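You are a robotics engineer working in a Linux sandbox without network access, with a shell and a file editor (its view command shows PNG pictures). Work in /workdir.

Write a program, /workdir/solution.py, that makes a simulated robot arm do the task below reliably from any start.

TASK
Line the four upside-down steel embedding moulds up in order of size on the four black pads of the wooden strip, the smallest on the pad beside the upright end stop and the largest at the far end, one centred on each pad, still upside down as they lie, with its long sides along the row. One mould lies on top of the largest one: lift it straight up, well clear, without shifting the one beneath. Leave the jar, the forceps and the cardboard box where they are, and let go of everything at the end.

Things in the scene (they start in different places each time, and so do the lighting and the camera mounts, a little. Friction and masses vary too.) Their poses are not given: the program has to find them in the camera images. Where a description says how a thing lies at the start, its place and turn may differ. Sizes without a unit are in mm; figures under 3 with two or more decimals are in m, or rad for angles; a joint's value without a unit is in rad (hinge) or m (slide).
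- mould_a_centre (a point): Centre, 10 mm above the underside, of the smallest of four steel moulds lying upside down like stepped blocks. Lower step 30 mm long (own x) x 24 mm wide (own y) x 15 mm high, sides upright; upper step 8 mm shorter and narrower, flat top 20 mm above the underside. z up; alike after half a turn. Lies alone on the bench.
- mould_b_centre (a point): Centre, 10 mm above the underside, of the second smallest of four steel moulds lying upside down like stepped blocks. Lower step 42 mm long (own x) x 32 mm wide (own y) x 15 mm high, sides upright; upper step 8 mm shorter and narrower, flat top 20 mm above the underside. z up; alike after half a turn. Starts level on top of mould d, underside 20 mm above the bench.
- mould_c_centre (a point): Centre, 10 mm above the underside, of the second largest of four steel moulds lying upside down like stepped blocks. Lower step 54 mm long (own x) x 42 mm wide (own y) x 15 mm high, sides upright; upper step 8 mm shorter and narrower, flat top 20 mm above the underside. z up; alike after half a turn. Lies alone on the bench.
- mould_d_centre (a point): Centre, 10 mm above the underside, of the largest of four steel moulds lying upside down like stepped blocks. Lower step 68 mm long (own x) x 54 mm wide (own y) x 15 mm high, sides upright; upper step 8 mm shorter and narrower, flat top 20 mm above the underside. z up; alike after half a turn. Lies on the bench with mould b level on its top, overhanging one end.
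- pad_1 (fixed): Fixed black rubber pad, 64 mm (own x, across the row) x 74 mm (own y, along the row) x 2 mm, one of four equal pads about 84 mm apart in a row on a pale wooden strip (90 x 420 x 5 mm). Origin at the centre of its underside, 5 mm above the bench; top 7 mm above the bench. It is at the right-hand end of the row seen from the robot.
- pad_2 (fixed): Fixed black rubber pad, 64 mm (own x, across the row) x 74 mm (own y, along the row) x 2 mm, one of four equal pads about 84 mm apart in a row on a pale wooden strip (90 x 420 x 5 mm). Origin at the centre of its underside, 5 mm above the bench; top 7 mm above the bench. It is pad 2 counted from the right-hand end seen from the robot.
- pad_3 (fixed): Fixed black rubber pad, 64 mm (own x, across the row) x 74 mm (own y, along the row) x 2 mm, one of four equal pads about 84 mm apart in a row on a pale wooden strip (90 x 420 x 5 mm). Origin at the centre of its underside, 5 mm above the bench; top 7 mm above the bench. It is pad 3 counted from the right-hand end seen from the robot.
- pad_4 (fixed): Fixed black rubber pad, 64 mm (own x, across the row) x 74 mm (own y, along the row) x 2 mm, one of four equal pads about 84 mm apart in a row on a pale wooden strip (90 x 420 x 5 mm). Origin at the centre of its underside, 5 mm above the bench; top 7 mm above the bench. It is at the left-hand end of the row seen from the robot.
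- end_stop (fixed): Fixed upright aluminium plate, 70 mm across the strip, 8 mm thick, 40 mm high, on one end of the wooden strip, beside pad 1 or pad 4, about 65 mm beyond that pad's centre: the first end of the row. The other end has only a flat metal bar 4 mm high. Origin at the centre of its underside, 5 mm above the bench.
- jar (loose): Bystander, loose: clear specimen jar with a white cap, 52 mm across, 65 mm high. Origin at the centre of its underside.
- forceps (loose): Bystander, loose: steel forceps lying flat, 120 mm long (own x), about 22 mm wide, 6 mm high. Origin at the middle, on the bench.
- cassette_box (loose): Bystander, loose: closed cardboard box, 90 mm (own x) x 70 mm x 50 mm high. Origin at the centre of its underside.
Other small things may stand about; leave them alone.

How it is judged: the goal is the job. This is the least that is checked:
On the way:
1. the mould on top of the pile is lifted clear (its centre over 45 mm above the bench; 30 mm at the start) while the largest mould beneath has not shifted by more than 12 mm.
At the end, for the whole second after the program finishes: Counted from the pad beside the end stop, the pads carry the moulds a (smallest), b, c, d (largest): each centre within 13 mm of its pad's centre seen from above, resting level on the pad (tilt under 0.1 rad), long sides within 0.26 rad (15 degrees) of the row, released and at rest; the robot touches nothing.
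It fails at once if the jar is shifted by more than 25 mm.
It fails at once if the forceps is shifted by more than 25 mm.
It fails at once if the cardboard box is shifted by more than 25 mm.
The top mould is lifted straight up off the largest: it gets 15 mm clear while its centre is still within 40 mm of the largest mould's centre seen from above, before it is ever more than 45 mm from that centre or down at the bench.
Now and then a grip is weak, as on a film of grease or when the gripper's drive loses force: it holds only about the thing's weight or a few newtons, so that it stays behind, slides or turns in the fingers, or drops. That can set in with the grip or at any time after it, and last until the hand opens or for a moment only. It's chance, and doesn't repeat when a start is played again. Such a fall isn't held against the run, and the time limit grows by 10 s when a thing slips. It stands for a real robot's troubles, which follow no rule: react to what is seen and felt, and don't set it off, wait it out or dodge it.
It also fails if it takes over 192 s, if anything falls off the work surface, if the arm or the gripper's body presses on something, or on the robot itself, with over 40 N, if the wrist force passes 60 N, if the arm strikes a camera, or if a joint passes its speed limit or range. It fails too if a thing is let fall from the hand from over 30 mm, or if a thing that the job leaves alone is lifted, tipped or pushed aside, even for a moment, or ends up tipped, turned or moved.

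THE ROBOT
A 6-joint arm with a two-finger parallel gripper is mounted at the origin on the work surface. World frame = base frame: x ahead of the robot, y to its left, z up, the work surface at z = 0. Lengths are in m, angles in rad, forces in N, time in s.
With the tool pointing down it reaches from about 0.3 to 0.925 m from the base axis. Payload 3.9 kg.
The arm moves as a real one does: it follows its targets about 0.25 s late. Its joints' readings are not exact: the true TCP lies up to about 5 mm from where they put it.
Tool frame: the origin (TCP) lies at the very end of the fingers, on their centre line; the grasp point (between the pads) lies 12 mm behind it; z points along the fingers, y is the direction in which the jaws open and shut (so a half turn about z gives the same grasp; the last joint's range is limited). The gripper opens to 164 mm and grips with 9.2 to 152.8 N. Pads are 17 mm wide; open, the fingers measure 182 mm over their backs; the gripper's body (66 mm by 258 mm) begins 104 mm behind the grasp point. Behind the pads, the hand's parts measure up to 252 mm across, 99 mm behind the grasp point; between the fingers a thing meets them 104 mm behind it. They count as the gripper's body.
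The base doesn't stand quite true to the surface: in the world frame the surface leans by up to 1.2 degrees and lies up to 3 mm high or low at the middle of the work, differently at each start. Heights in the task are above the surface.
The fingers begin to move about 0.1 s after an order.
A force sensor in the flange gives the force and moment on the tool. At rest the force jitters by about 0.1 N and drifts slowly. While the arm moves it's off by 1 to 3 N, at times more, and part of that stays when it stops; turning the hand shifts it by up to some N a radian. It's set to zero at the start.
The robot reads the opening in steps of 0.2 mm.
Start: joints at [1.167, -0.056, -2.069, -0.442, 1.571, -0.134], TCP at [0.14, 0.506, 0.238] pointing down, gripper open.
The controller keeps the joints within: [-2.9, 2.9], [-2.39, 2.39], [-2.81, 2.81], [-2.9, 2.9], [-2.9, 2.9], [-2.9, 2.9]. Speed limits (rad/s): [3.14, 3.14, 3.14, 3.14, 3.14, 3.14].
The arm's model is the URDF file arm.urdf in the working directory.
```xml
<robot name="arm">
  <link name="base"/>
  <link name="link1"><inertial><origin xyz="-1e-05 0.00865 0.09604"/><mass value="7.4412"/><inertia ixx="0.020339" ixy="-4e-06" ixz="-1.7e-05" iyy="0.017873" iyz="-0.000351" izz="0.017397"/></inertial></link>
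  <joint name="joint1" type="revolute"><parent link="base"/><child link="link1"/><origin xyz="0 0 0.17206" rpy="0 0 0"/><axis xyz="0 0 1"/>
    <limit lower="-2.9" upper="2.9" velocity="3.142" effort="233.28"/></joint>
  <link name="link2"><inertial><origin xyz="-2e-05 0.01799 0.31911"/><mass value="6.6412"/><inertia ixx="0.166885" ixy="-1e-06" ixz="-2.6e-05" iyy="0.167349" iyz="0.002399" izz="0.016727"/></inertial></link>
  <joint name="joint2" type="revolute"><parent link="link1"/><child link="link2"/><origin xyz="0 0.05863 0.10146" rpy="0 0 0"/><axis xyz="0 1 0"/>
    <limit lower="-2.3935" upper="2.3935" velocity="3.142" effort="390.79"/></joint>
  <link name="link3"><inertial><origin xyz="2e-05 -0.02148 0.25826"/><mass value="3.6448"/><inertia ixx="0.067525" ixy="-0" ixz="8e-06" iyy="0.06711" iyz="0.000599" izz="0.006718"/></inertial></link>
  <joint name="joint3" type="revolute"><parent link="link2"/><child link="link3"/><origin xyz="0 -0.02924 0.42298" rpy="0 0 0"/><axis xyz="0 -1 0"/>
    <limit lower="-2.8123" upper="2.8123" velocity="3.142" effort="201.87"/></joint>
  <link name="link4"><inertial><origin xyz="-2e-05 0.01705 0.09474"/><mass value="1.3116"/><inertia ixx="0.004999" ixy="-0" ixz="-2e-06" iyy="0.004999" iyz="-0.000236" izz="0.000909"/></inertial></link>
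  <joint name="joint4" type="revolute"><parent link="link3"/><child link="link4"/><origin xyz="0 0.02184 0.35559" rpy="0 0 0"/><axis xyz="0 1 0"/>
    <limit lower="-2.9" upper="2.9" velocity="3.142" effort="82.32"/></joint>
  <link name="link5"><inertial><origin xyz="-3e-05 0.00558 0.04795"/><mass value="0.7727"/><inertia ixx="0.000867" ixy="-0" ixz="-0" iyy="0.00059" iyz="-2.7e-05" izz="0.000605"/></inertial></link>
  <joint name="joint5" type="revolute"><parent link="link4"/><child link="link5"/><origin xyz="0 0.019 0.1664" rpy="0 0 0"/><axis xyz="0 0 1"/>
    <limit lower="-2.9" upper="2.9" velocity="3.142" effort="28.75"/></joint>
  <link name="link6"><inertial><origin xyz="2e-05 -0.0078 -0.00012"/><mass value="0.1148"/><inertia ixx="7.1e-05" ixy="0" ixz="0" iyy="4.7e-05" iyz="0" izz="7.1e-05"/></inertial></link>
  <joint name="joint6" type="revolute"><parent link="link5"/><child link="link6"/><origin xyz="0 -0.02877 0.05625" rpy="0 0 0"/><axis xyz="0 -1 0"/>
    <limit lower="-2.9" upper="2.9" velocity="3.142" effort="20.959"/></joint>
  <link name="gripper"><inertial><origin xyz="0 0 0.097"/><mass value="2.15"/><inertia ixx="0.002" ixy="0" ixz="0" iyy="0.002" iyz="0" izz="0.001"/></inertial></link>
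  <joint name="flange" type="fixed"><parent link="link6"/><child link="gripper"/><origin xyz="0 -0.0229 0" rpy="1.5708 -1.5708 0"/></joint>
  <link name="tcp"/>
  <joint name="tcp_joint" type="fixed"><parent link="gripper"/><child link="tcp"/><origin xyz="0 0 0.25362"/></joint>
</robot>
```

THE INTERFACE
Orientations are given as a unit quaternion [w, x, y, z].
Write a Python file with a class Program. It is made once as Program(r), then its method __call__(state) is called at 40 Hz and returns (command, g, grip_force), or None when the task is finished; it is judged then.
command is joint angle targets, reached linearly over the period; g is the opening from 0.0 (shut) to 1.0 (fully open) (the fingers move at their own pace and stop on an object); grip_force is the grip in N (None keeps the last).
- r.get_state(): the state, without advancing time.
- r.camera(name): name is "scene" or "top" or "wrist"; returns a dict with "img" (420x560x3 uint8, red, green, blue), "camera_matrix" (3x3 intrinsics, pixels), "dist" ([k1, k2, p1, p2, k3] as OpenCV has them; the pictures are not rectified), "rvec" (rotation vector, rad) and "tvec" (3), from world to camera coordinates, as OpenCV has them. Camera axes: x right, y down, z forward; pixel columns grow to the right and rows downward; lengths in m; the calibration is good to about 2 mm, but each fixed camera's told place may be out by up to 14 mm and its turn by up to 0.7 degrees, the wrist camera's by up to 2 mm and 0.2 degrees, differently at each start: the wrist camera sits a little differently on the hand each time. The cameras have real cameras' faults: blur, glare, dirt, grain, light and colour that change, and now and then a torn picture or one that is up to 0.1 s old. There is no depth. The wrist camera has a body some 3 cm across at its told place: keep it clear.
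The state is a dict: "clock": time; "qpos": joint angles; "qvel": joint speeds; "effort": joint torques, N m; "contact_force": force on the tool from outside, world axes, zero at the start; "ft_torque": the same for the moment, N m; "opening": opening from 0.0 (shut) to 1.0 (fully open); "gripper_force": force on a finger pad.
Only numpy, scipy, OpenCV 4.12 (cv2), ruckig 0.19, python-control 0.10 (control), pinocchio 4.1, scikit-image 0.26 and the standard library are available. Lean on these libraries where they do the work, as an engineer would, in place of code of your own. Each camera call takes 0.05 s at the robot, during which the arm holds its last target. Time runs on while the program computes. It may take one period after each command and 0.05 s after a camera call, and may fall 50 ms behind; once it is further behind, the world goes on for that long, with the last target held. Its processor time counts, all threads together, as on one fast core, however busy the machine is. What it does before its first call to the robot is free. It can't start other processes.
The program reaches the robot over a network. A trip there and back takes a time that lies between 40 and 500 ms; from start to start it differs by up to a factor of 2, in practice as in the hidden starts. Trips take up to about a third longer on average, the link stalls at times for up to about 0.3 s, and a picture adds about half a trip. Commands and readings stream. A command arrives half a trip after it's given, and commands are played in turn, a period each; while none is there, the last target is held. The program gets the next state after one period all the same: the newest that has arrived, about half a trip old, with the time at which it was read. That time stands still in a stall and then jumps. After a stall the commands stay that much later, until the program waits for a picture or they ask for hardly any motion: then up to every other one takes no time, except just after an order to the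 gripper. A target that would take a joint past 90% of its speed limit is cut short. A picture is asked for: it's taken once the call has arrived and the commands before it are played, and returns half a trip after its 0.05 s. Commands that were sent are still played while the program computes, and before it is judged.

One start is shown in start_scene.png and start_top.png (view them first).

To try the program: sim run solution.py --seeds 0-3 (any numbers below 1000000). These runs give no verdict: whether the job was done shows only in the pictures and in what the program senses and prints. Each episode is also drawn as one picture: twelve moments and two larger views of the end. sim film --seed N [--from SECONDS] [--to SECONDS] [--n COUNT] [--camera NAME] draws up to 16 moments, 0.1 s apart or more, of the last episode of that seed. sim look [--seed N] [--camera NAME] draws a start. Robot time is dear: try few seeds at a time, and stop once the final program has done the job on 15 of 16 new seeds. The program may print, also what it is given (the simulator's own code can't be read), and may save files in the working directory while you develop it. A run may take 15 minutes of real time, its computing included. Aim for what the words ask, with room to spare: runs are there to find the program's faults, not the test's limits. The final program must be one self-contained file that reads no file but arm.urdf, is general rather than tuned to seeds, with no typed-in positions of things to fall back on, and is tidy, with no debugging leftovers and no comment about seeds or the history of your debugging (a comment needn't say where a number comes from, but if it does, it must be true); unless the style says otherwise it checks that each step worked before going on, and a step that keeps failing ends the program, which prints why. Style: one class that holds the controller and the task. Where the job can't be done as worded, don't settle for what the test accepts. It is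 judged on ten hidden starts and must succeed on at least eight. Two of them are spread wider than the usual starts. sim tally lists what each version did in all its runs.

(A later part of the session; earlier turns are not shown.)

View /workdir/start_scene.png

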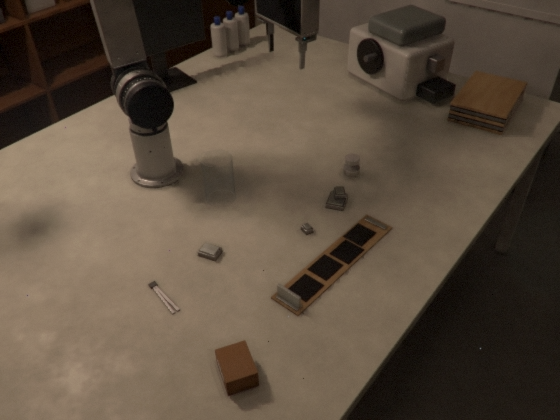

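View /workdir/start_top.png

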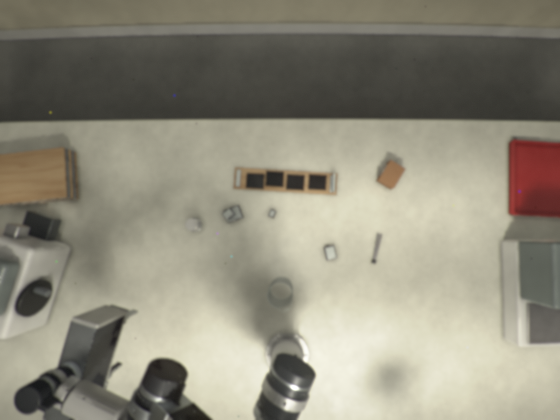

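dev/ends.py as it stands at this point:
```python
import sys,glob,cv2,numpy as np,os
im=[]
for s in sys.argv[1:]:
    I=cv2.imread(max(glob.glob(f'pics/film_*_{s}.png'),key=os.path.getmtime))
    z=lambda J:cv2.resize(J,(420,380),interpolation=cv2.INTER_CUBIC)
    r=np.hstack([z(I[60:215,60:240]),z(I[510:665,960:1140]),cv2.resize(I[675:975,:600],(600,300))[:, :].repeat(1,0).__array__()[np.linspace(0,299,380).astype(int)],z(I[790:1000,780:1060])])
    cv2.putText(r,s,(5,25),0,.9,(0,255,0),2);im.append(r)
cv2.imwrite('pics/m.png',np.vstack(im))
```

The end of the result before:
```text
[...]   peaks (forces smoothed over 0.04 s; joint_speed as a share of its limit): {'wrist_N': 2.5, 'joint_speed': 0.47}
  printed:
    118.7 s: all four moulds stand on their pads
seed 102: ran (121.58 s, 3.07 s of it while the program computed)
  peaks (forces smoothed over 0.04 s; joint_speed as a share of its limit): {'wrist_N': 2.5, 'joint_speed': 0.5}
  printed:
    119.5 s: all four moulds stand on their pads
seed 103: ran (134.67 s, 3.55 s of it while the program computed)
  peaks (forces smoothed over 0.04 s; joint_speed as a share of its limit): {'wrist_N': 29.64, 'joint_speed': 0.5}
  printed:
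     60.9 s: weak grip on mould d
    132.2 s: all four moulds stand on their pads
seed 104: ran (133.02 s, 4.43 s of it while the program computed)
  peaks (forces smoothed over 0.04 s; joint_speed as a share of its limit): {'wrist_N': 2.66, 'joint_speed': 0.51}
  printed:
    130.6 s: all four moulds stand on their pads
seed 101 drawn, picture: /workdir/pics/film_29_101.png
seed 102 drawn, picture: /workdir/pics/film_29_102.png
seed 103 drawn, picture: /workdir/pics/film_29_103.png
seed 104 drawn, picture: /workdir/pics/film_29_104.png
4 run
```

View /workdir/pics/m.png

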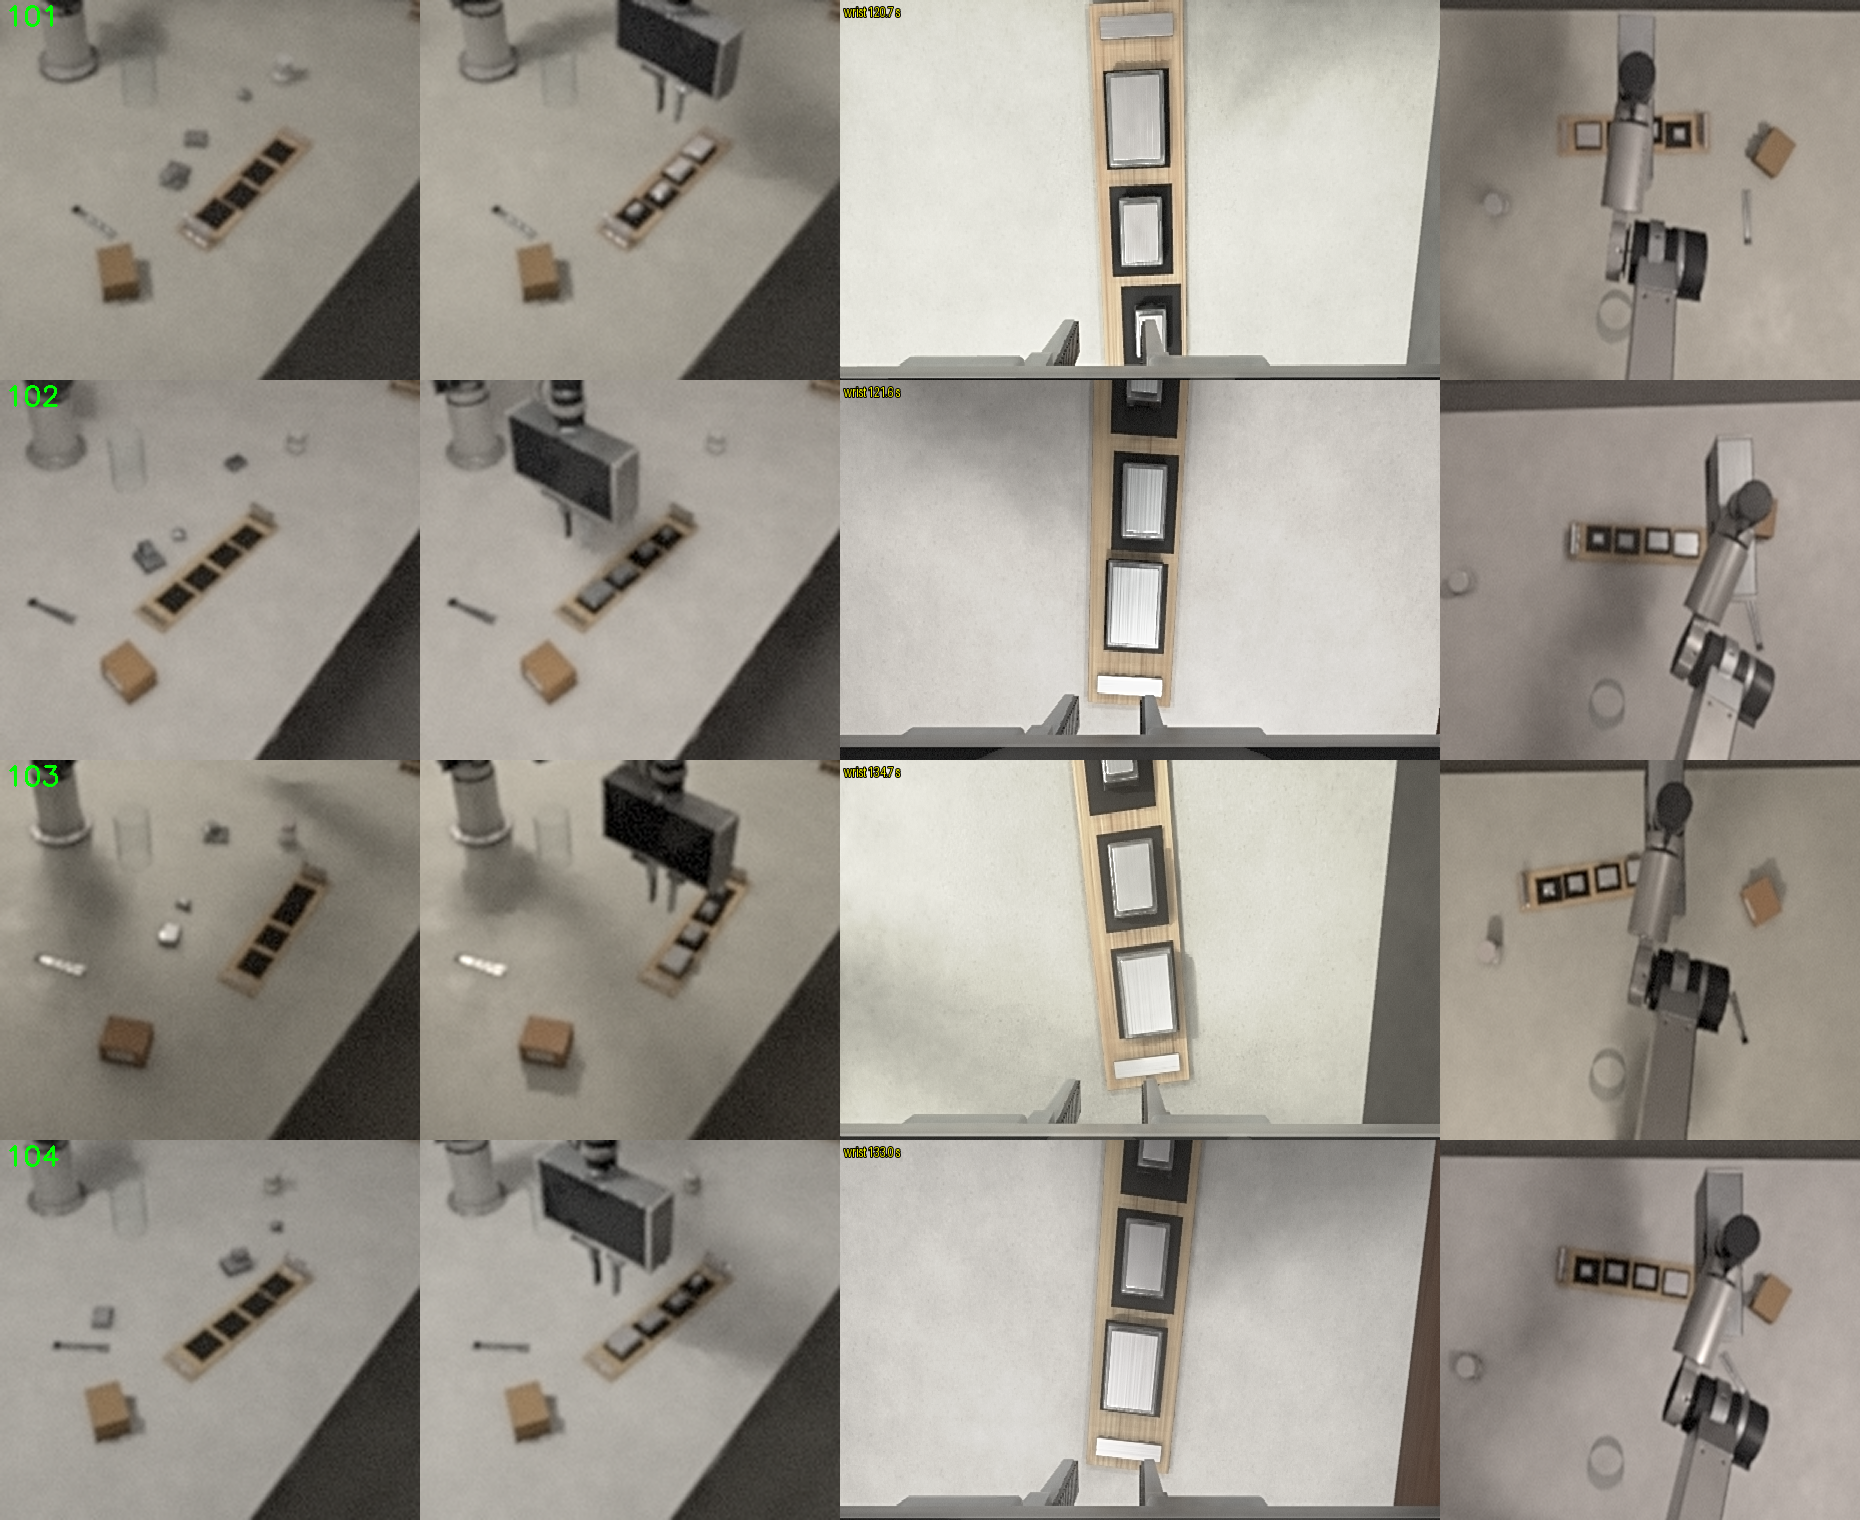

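```bash
cd /workdir; sim run solution.py --seeds 105-108 | grep -v -e 'stands on its pad$' -e drawn; python dev/ends.py 105 106 107 108; cp pics/m.png pics/m0.png; sim run solution.py --seeds 109-112 | grep -v -e 'stands on its pad$' -e drawn; python dev/ends.py 109 110 111 112
```

View /workdir/pics/m0.png

View /workdir/pics/m.png

```text
seed 105: ran (126.27 s, 4.39 s of it while the program computed)
  peaks (forces smoothed over 0.04 s; joint_speed as a share of its limit): {'wrist_N': 25.89, 'joint_speed': 0.5}
  printed:
    124.1 s: all four moulds stand on their pads
seed 106: ran (118.25 s, 4.78 s of it while the program computed)
  peaks (forces smoothed over 0.04 s; joint_speed as a share of its limit): {'wrist_N': 2.84, 'joint_speed': 0.38}
  printed:
    116.0 s: all four moulds stand on their pads
seed 107: ran (127.78 s, 5.23 s of it while the program computed)
  peaks (forces smoothed over 0.04 s; joint_speed as a share of its limit): {'wrist_N': 7.77, 'joint_speed': 0.35}
  printed:
    125.6 s: all four moulds stand on their pads
seed 108: ran (119.5 s, 4.48 s of it while the program computed)
  peaks (forces smoothed over 0.04 s; joint_speed as a share of its limit): {'wrist_N': 30.97, 'joint_speed': 0.51}
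  printed:
    117.6 s: all four moulds stand on their pads
4 run
seed 109: ran (130.12 s, 4.37 s of it while the program computed)
  peaks (forces smoothed over 0.04 s; joint_speed as a share of its limit): {'wrist_N': 4.27, 'joint_speed': 0.51}
  printed:
    127.9 s: all four moulds stand on their pads
seed 110: ran (122.31 s, 4.07 s of it while the program computed)
  peaks (forces smoothed over 0.04 s; joint_speed as a share of its limit): {'wrist_N': 7.62, 'joint_speed': 0.5}
  printed:
    120.3 s: all four moulds stand on their pads
seed 111: ran (124.0 s, 3.2 s of it while the program computed)
  peaks (forces smoothed over 0.04 s; joint_speed as a share of its limit): {'wrist_N': 3.56, 'joint_speed': 0.51}
  printed:
    121.8 s: all four moulds stand on their pads
seed 112: ran (119.28 s, 3.7 s of it while the program computed)
  peaks (forces smoothed over 0.04 s; joint_speed as a share of its limit): {'wrist_N': 14.0, 'joint_speed': 0.47}
  printed:
    117.3 s: all four moulds stand on their pads
4 run
```

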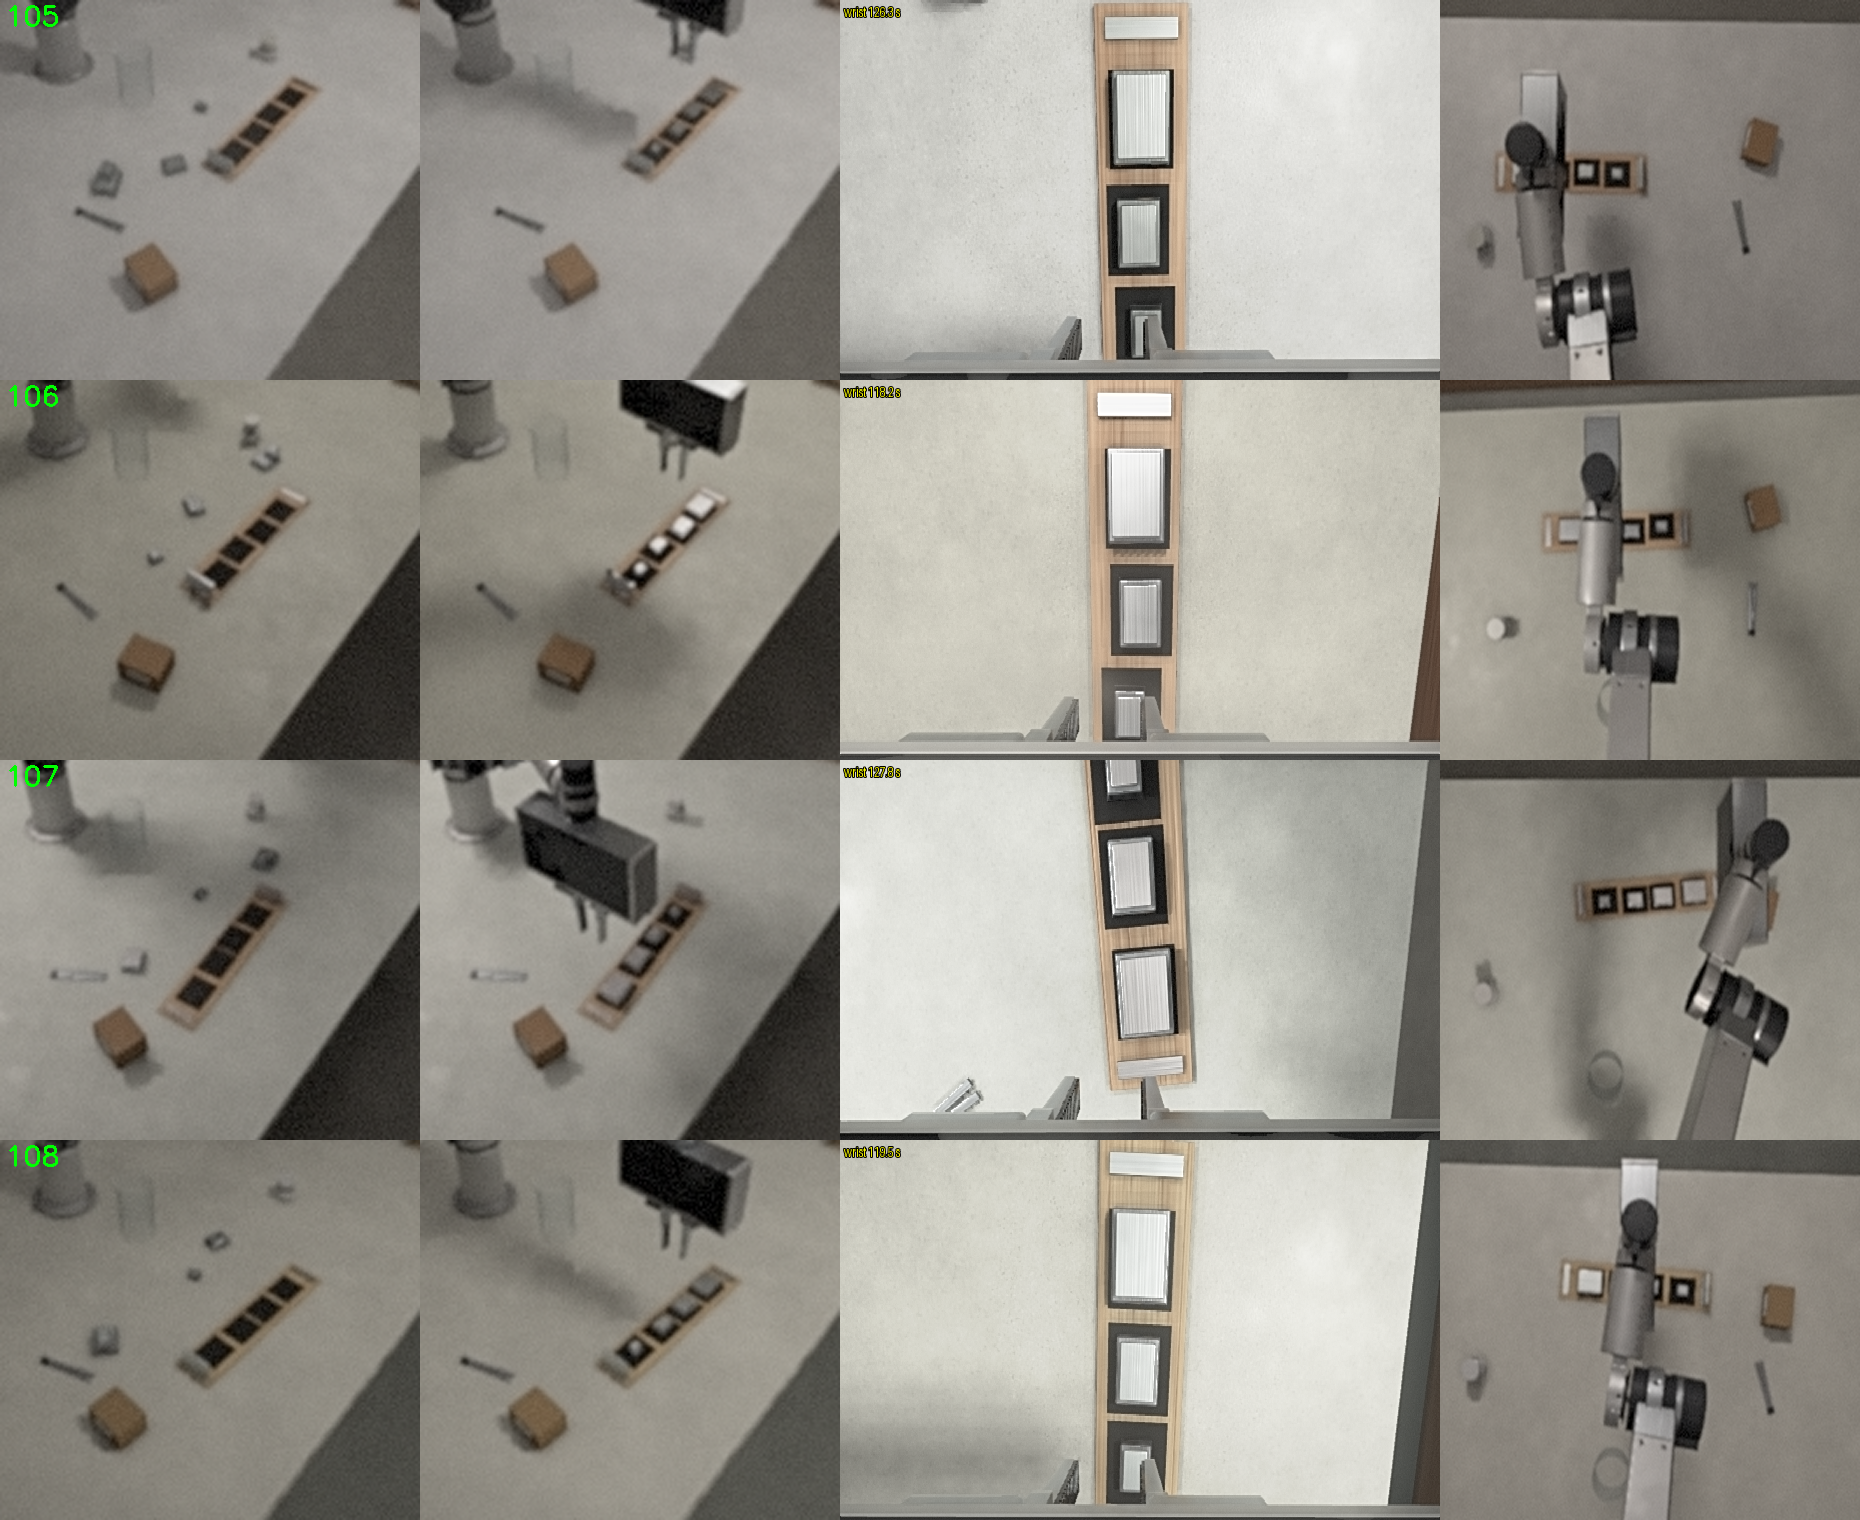

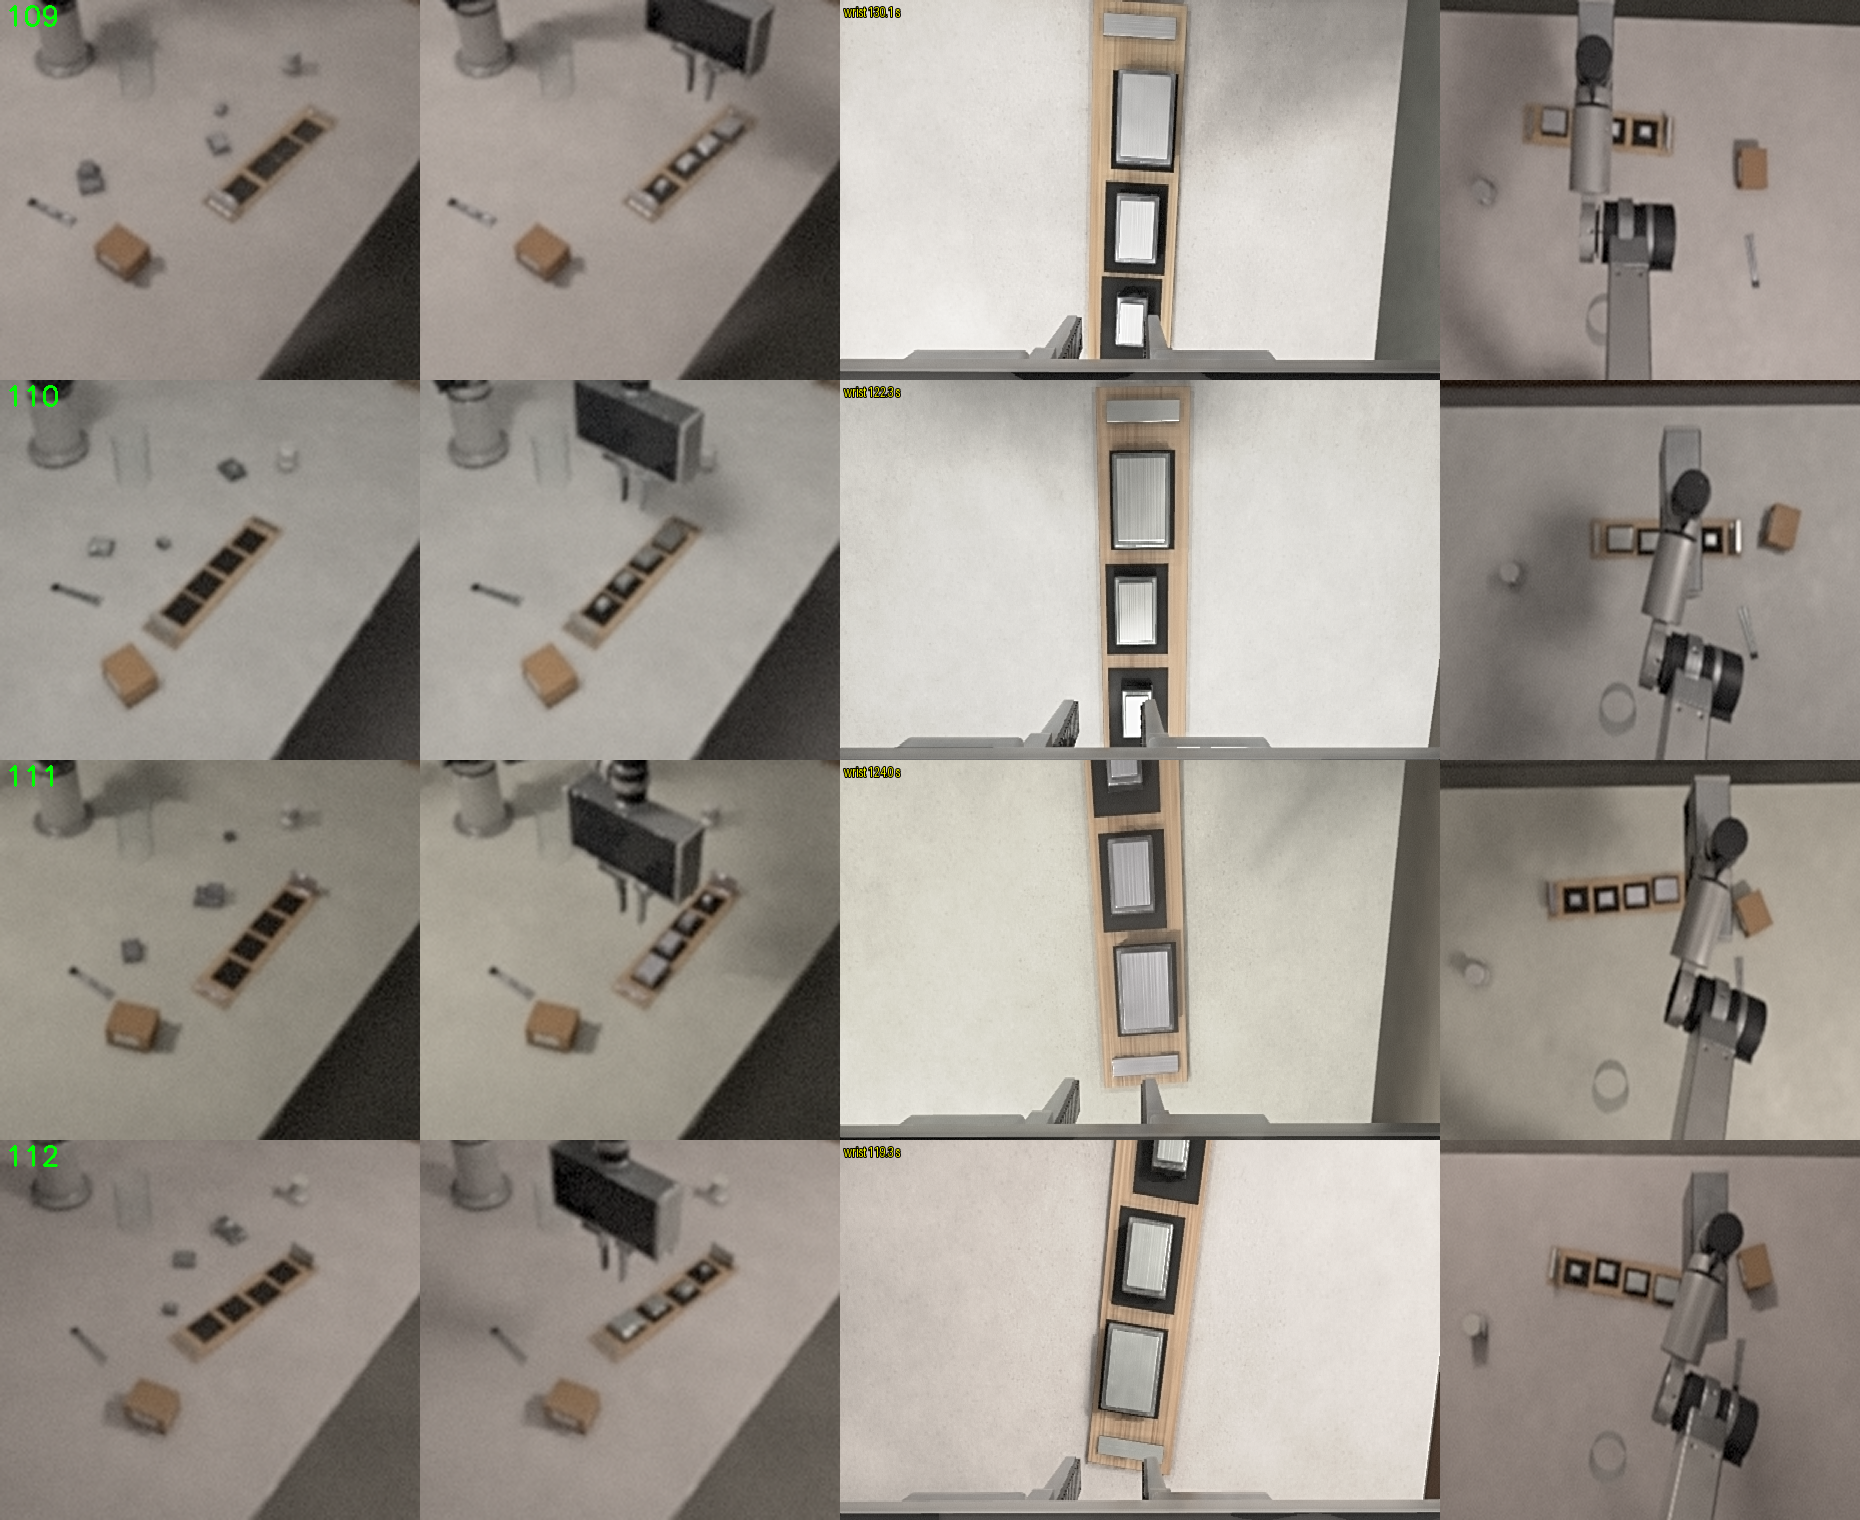

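```bash
cd /workdir; sim run solution.py --seeds 113-116 | grep -v -e 'stands on its pad$' -e drawn; python dev/ends.py 113 114 115 116; sim tally solution.py | tail -25; sed -n 1,70p solution.py; grep -n -i -e seed -e debug -e pickle solution.py
```

View /workdir/pics/m.png

```text
seed 113: ran (133.79 s, 4.34 s of it while the program computed)
  peaks (forces smoothed over 0.04 s; joint_speed as a share of its limit): {'wrist_N': 3.54, 'joint_speed': 0.51}
  printed:
     34.9 s: weak grip on mould b
    131.5 s: all four moulds stand on their pads
seed 114: ran (128.59 s, 4.11 s of it while the program computed)
  peaks (forces smoothed over 0.04 s; joint_speed as a share of its limit): {'wrist_N': 2.8, 'joint_speed': 0.35}
  printed:
    126.3 s: all four moulds stand on their pads
seed 115: ran (126.13 s, 3.02 s of it while the program computed)
  peaks (forces smoothed over 0.04 s; joint_speed as a share of its limit): {'wrist_N': 2.5, 'joint_speed': 0.5}
  printed:
    123.8 s: all four moulds stand on their pads
seed 116: ran (128.18 s, 3.15 s of it while the program computed)
  peaks (forces smoothed over 0.04 s; joint_speed as a share of its limit): {'wrist_N': 2.47, 'joint_speed': 0.51}
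  printed:
    125.9 s: all four moulds stand on their pads
4 run
version 1, dev/p0.py: 1 runs, on seeds 0; peak wrist force 0 N, highest fall 0 mm, largest shift of a thing to be left alone 0 mm
version 2, dev/p1.py: 3 runs, on seeds 1,8,11; peak wrist force 2 N, highest fall 0 mm, largest shift of a thing to be left alone 0 mm
version 3, dev/p2.py: 4 runs, on seeds 4,6,9,12; peak wrist force 3 N, highest fall 0 mm, largest shift of a thing to be left alone 0 mm
version 4, dev/run.py: 1 runs, on seeds 8; peak wrist force 51 N, highest fall 0 mm, largest shift of a thing to be left alone 0 mm
version 5, dev/run.py: 4 runs, on seeds 1,4,6,11; peak wrist force 37 N, highest fall 0 mm, largest shift of a thing to be left alone 0 mm
version 6, dev/run.py: 5 runs, on seeds 20-24; peak wrist force 10 N, highest fall 1 mm, largest shift of a thing to be left alone 0 mm
version 7, dev/run.py: 4 runs, on seeds 30-33; peak wrist force 32 N, highest fall 36 mm, largest shift of a thing to be left alone 0 mm
version 8, dev/run.py: 3 runs, on seeds 30,34-35; peak wrist force 6 N, highest fall 19 mm, largest shift of a thing to be left alone 0 mm
version 9, solution.py as it stands: 16 runs, on seeds 101-116; peak wrist force 31 N, highest fall 1 mm, largest shift of a thing to be left alone 0 mm
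"""Line four steel embedding moulds up on the pads of a wooden strip, in order of size.

Everything is found with the wrist camera, by matching edge models of the known shapes in
pictures taken from several places. Each mould is measured from close by, picked, carried,
set down and checked; one that slipped or lies badly is found again and redone.

A pose is [x, y, z, yaw]: of the centre of a thing's underside, or of the TCP pointing down.
"""
import itertools
from types import SimpleNamespace

import cv2
import numpy as np
import pinocchio as pin
from ruckig import InputParameter, Ruckig, Trajectory
from scipy import fft

# Things (m): length along their own x, width, height.
MOULDS = {"a": (0.030, 0.024), "b": (0.042, 0.032), "c": (0.054, 0.042), "d": (0.068, 0.054)}
STEP_HEIGHT, MOULD_HEIGHT, STEP_INSET = 0.015, 0.020, 0.008
PAD = (0.074, 0.064, 0.007)             # own x along the row, height from the bench
PAD_PITCH, STOP_BEYOND_PAD = 0.084, 0.065
STRIP = (0.420, 0.090, 0.005)
STOP = (0.008, 0.070, 0.045)
FLAT_BAR = (0.014, 0.070, 0.009)
BOX = (0.090, 0.070, 0.050)
FORCEPS = (0.120, 0.022, 0.006)
JAR = (0.026, 0.065)                    # radius, height
BEAKER = (0.045, 0.150)                 # taller than the hand's body is above the bench in a grasp

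# Robot.
PERIOD = 0.025
STROKE = 0.164
FINGER_WIDTH, FINGER_THICKNESS = 0.017, 0.009
BODY = (0.066, 0.258, 0.111)            # the last is the height of its underside above the TCP
CAMERA_OFFSET = np.array([0.075, -0.018])
SPEED, TURN_SPEED, JOINT_SPEED = 0.45, 1.6, 1.6
SETTLE_TIME = 0.4
INNER_REACH = 0.40
WRIST_RANGE = 2.7

# Handling.
GRIP_FORCE = 14.0                       # light, so that a mould slides before the wrist is loaded
GRIP_HEIGHT = 0.007                     # fingertips above the mould's underside
LIFT = 0.030
TOUCH_FORCE = 6.0
TRAVEL_HEIGHT = 0.085
CARRY_SPEED, CREEP_SPEED = 0.18, 0.0035
SET_DOWN_PLAY = 0.0005                  # the descent ends this far above the pad
FINGER_GAPS = (0.014, 0.010, 0.006)     # choice of gaps between open finger and mould
MIN_ROOM = 0.001
SIDE_ROOM, HEAD_ROOM = 0.02, 0.018      # kept from things on the way
PLACE_TOLERANCE, TURN_TOLERANCE = 0.008, 0.12
ATTEMPTS = 5

# Vision.
LOOK_YAW = np.pi / 2
SWEEP = [(0.46, 0.31), (0.54, 0.17), (0.42, 0.02), (0.53, -0.13), (0.43, -0.28), (0.50, -0.44)]
SWEEP_HEIGHT, WIDE_LOOK_HEIGHT, STRIP_LOOK_HEIGHT = 0.35, 0.30, 0.18
WORK_AREA = ((0.18, -0.56), (0.88, 0.56))
CLEAR_ROWS = 232                        # the hand hides the picture below this row
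FOCAL = 420.0                           # pixels, of the straightened pictures
CELL = 0.002                            # grid of the coarse search
MOULD_HALO, PAD_BLEED = 0.0025, 0.0015  # how much larger a mould looks, and smaller a pad
MOULD_SEEN, PAD_SEEN, BYSTANDER_SEEN = 0.2, 0.35, 0.33
STOP_LEAD = 0.1


# ---------------------------------------------------------------------------------- geometry
```

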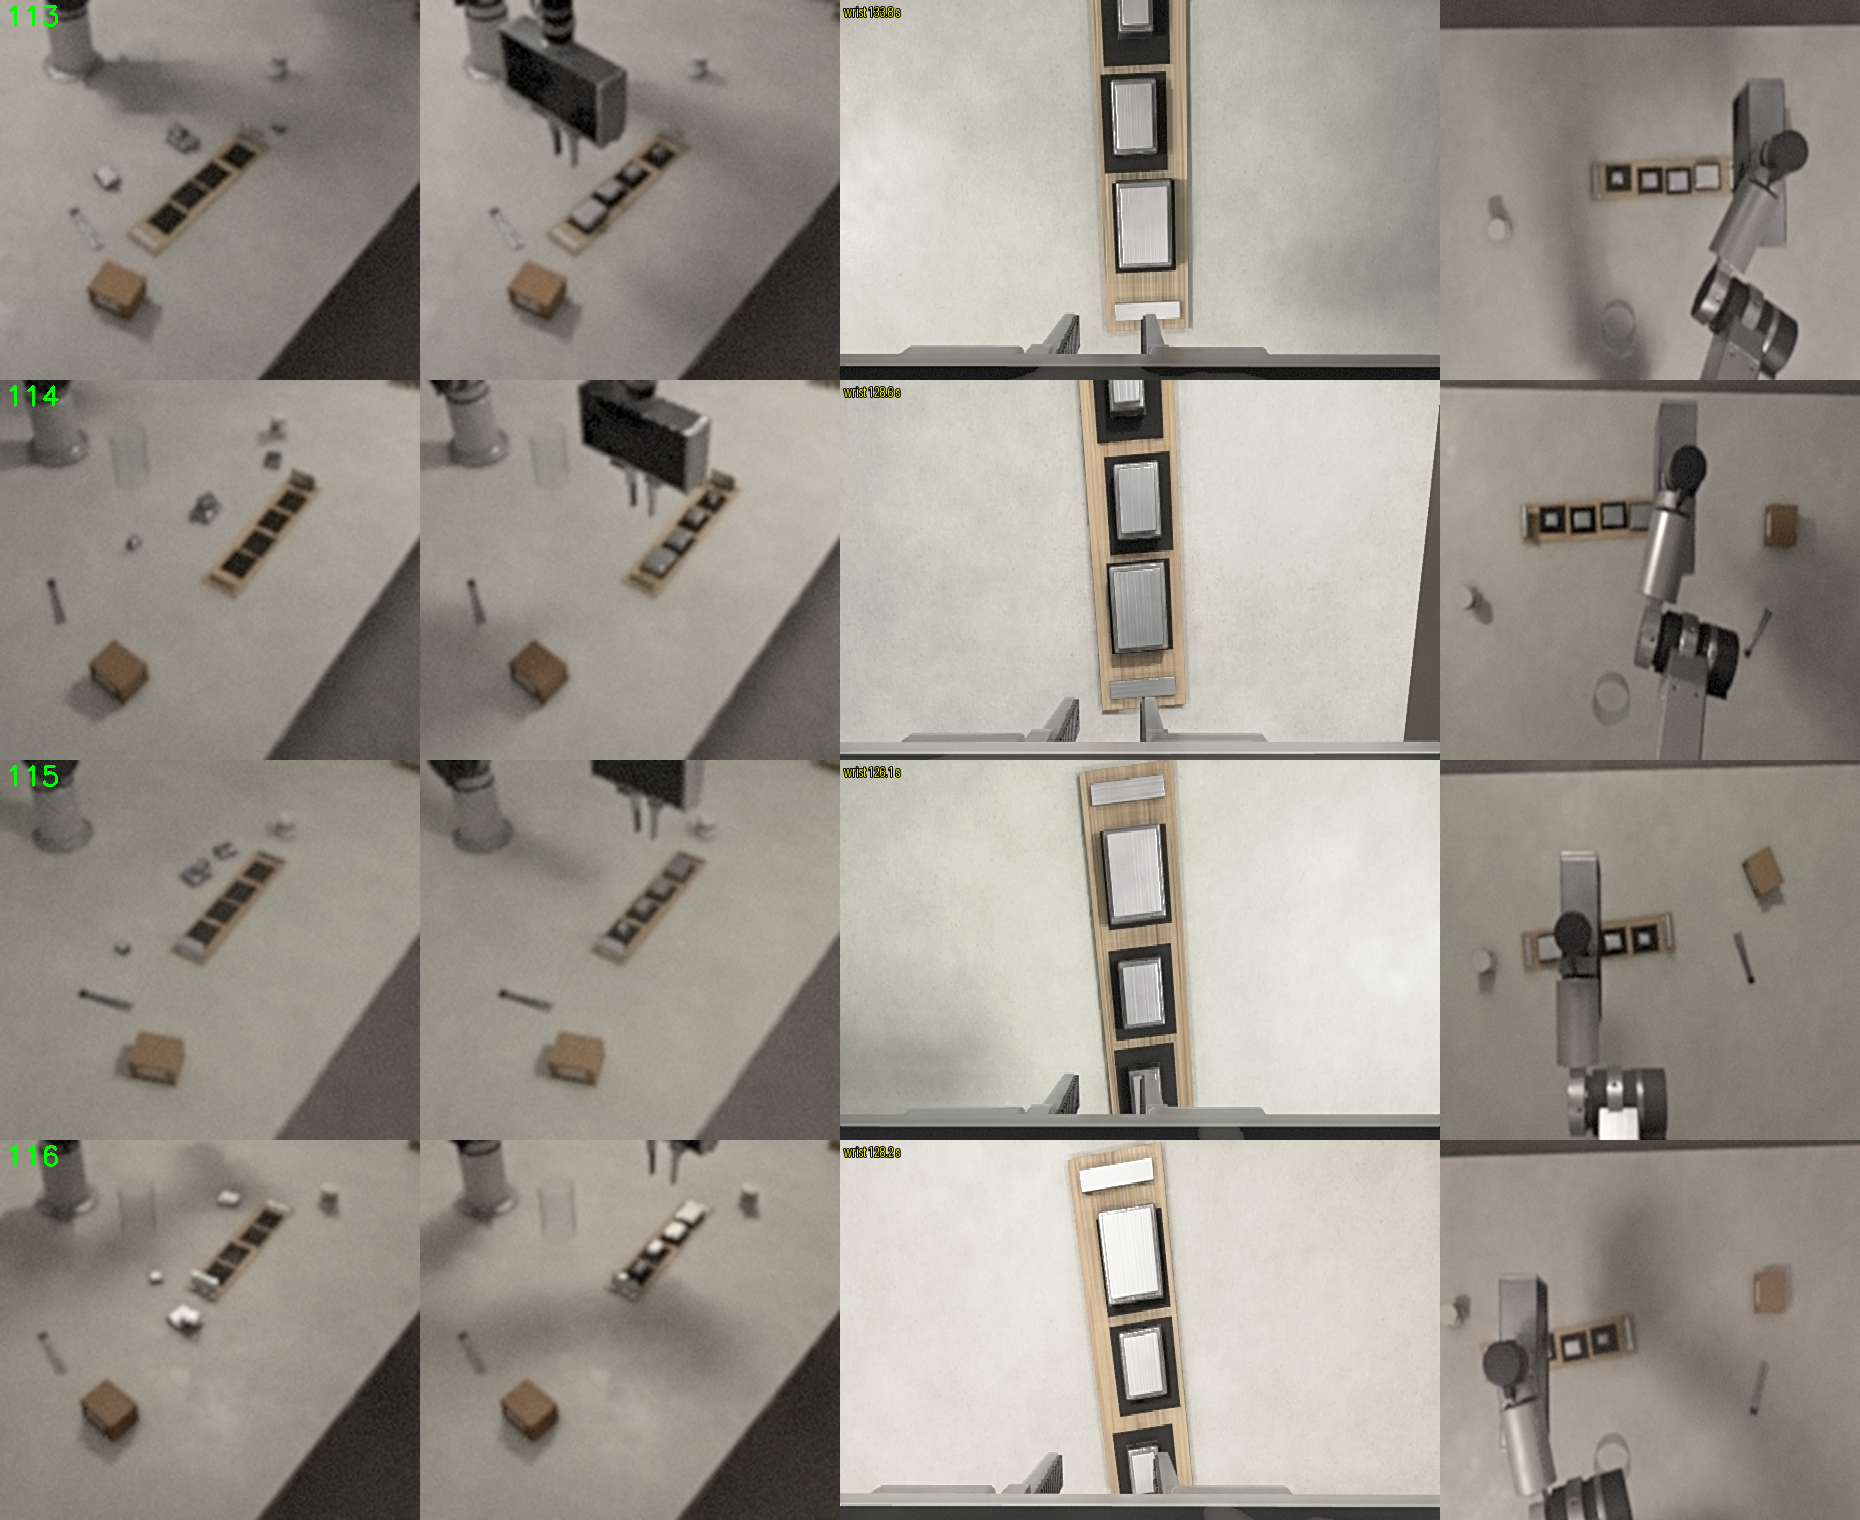

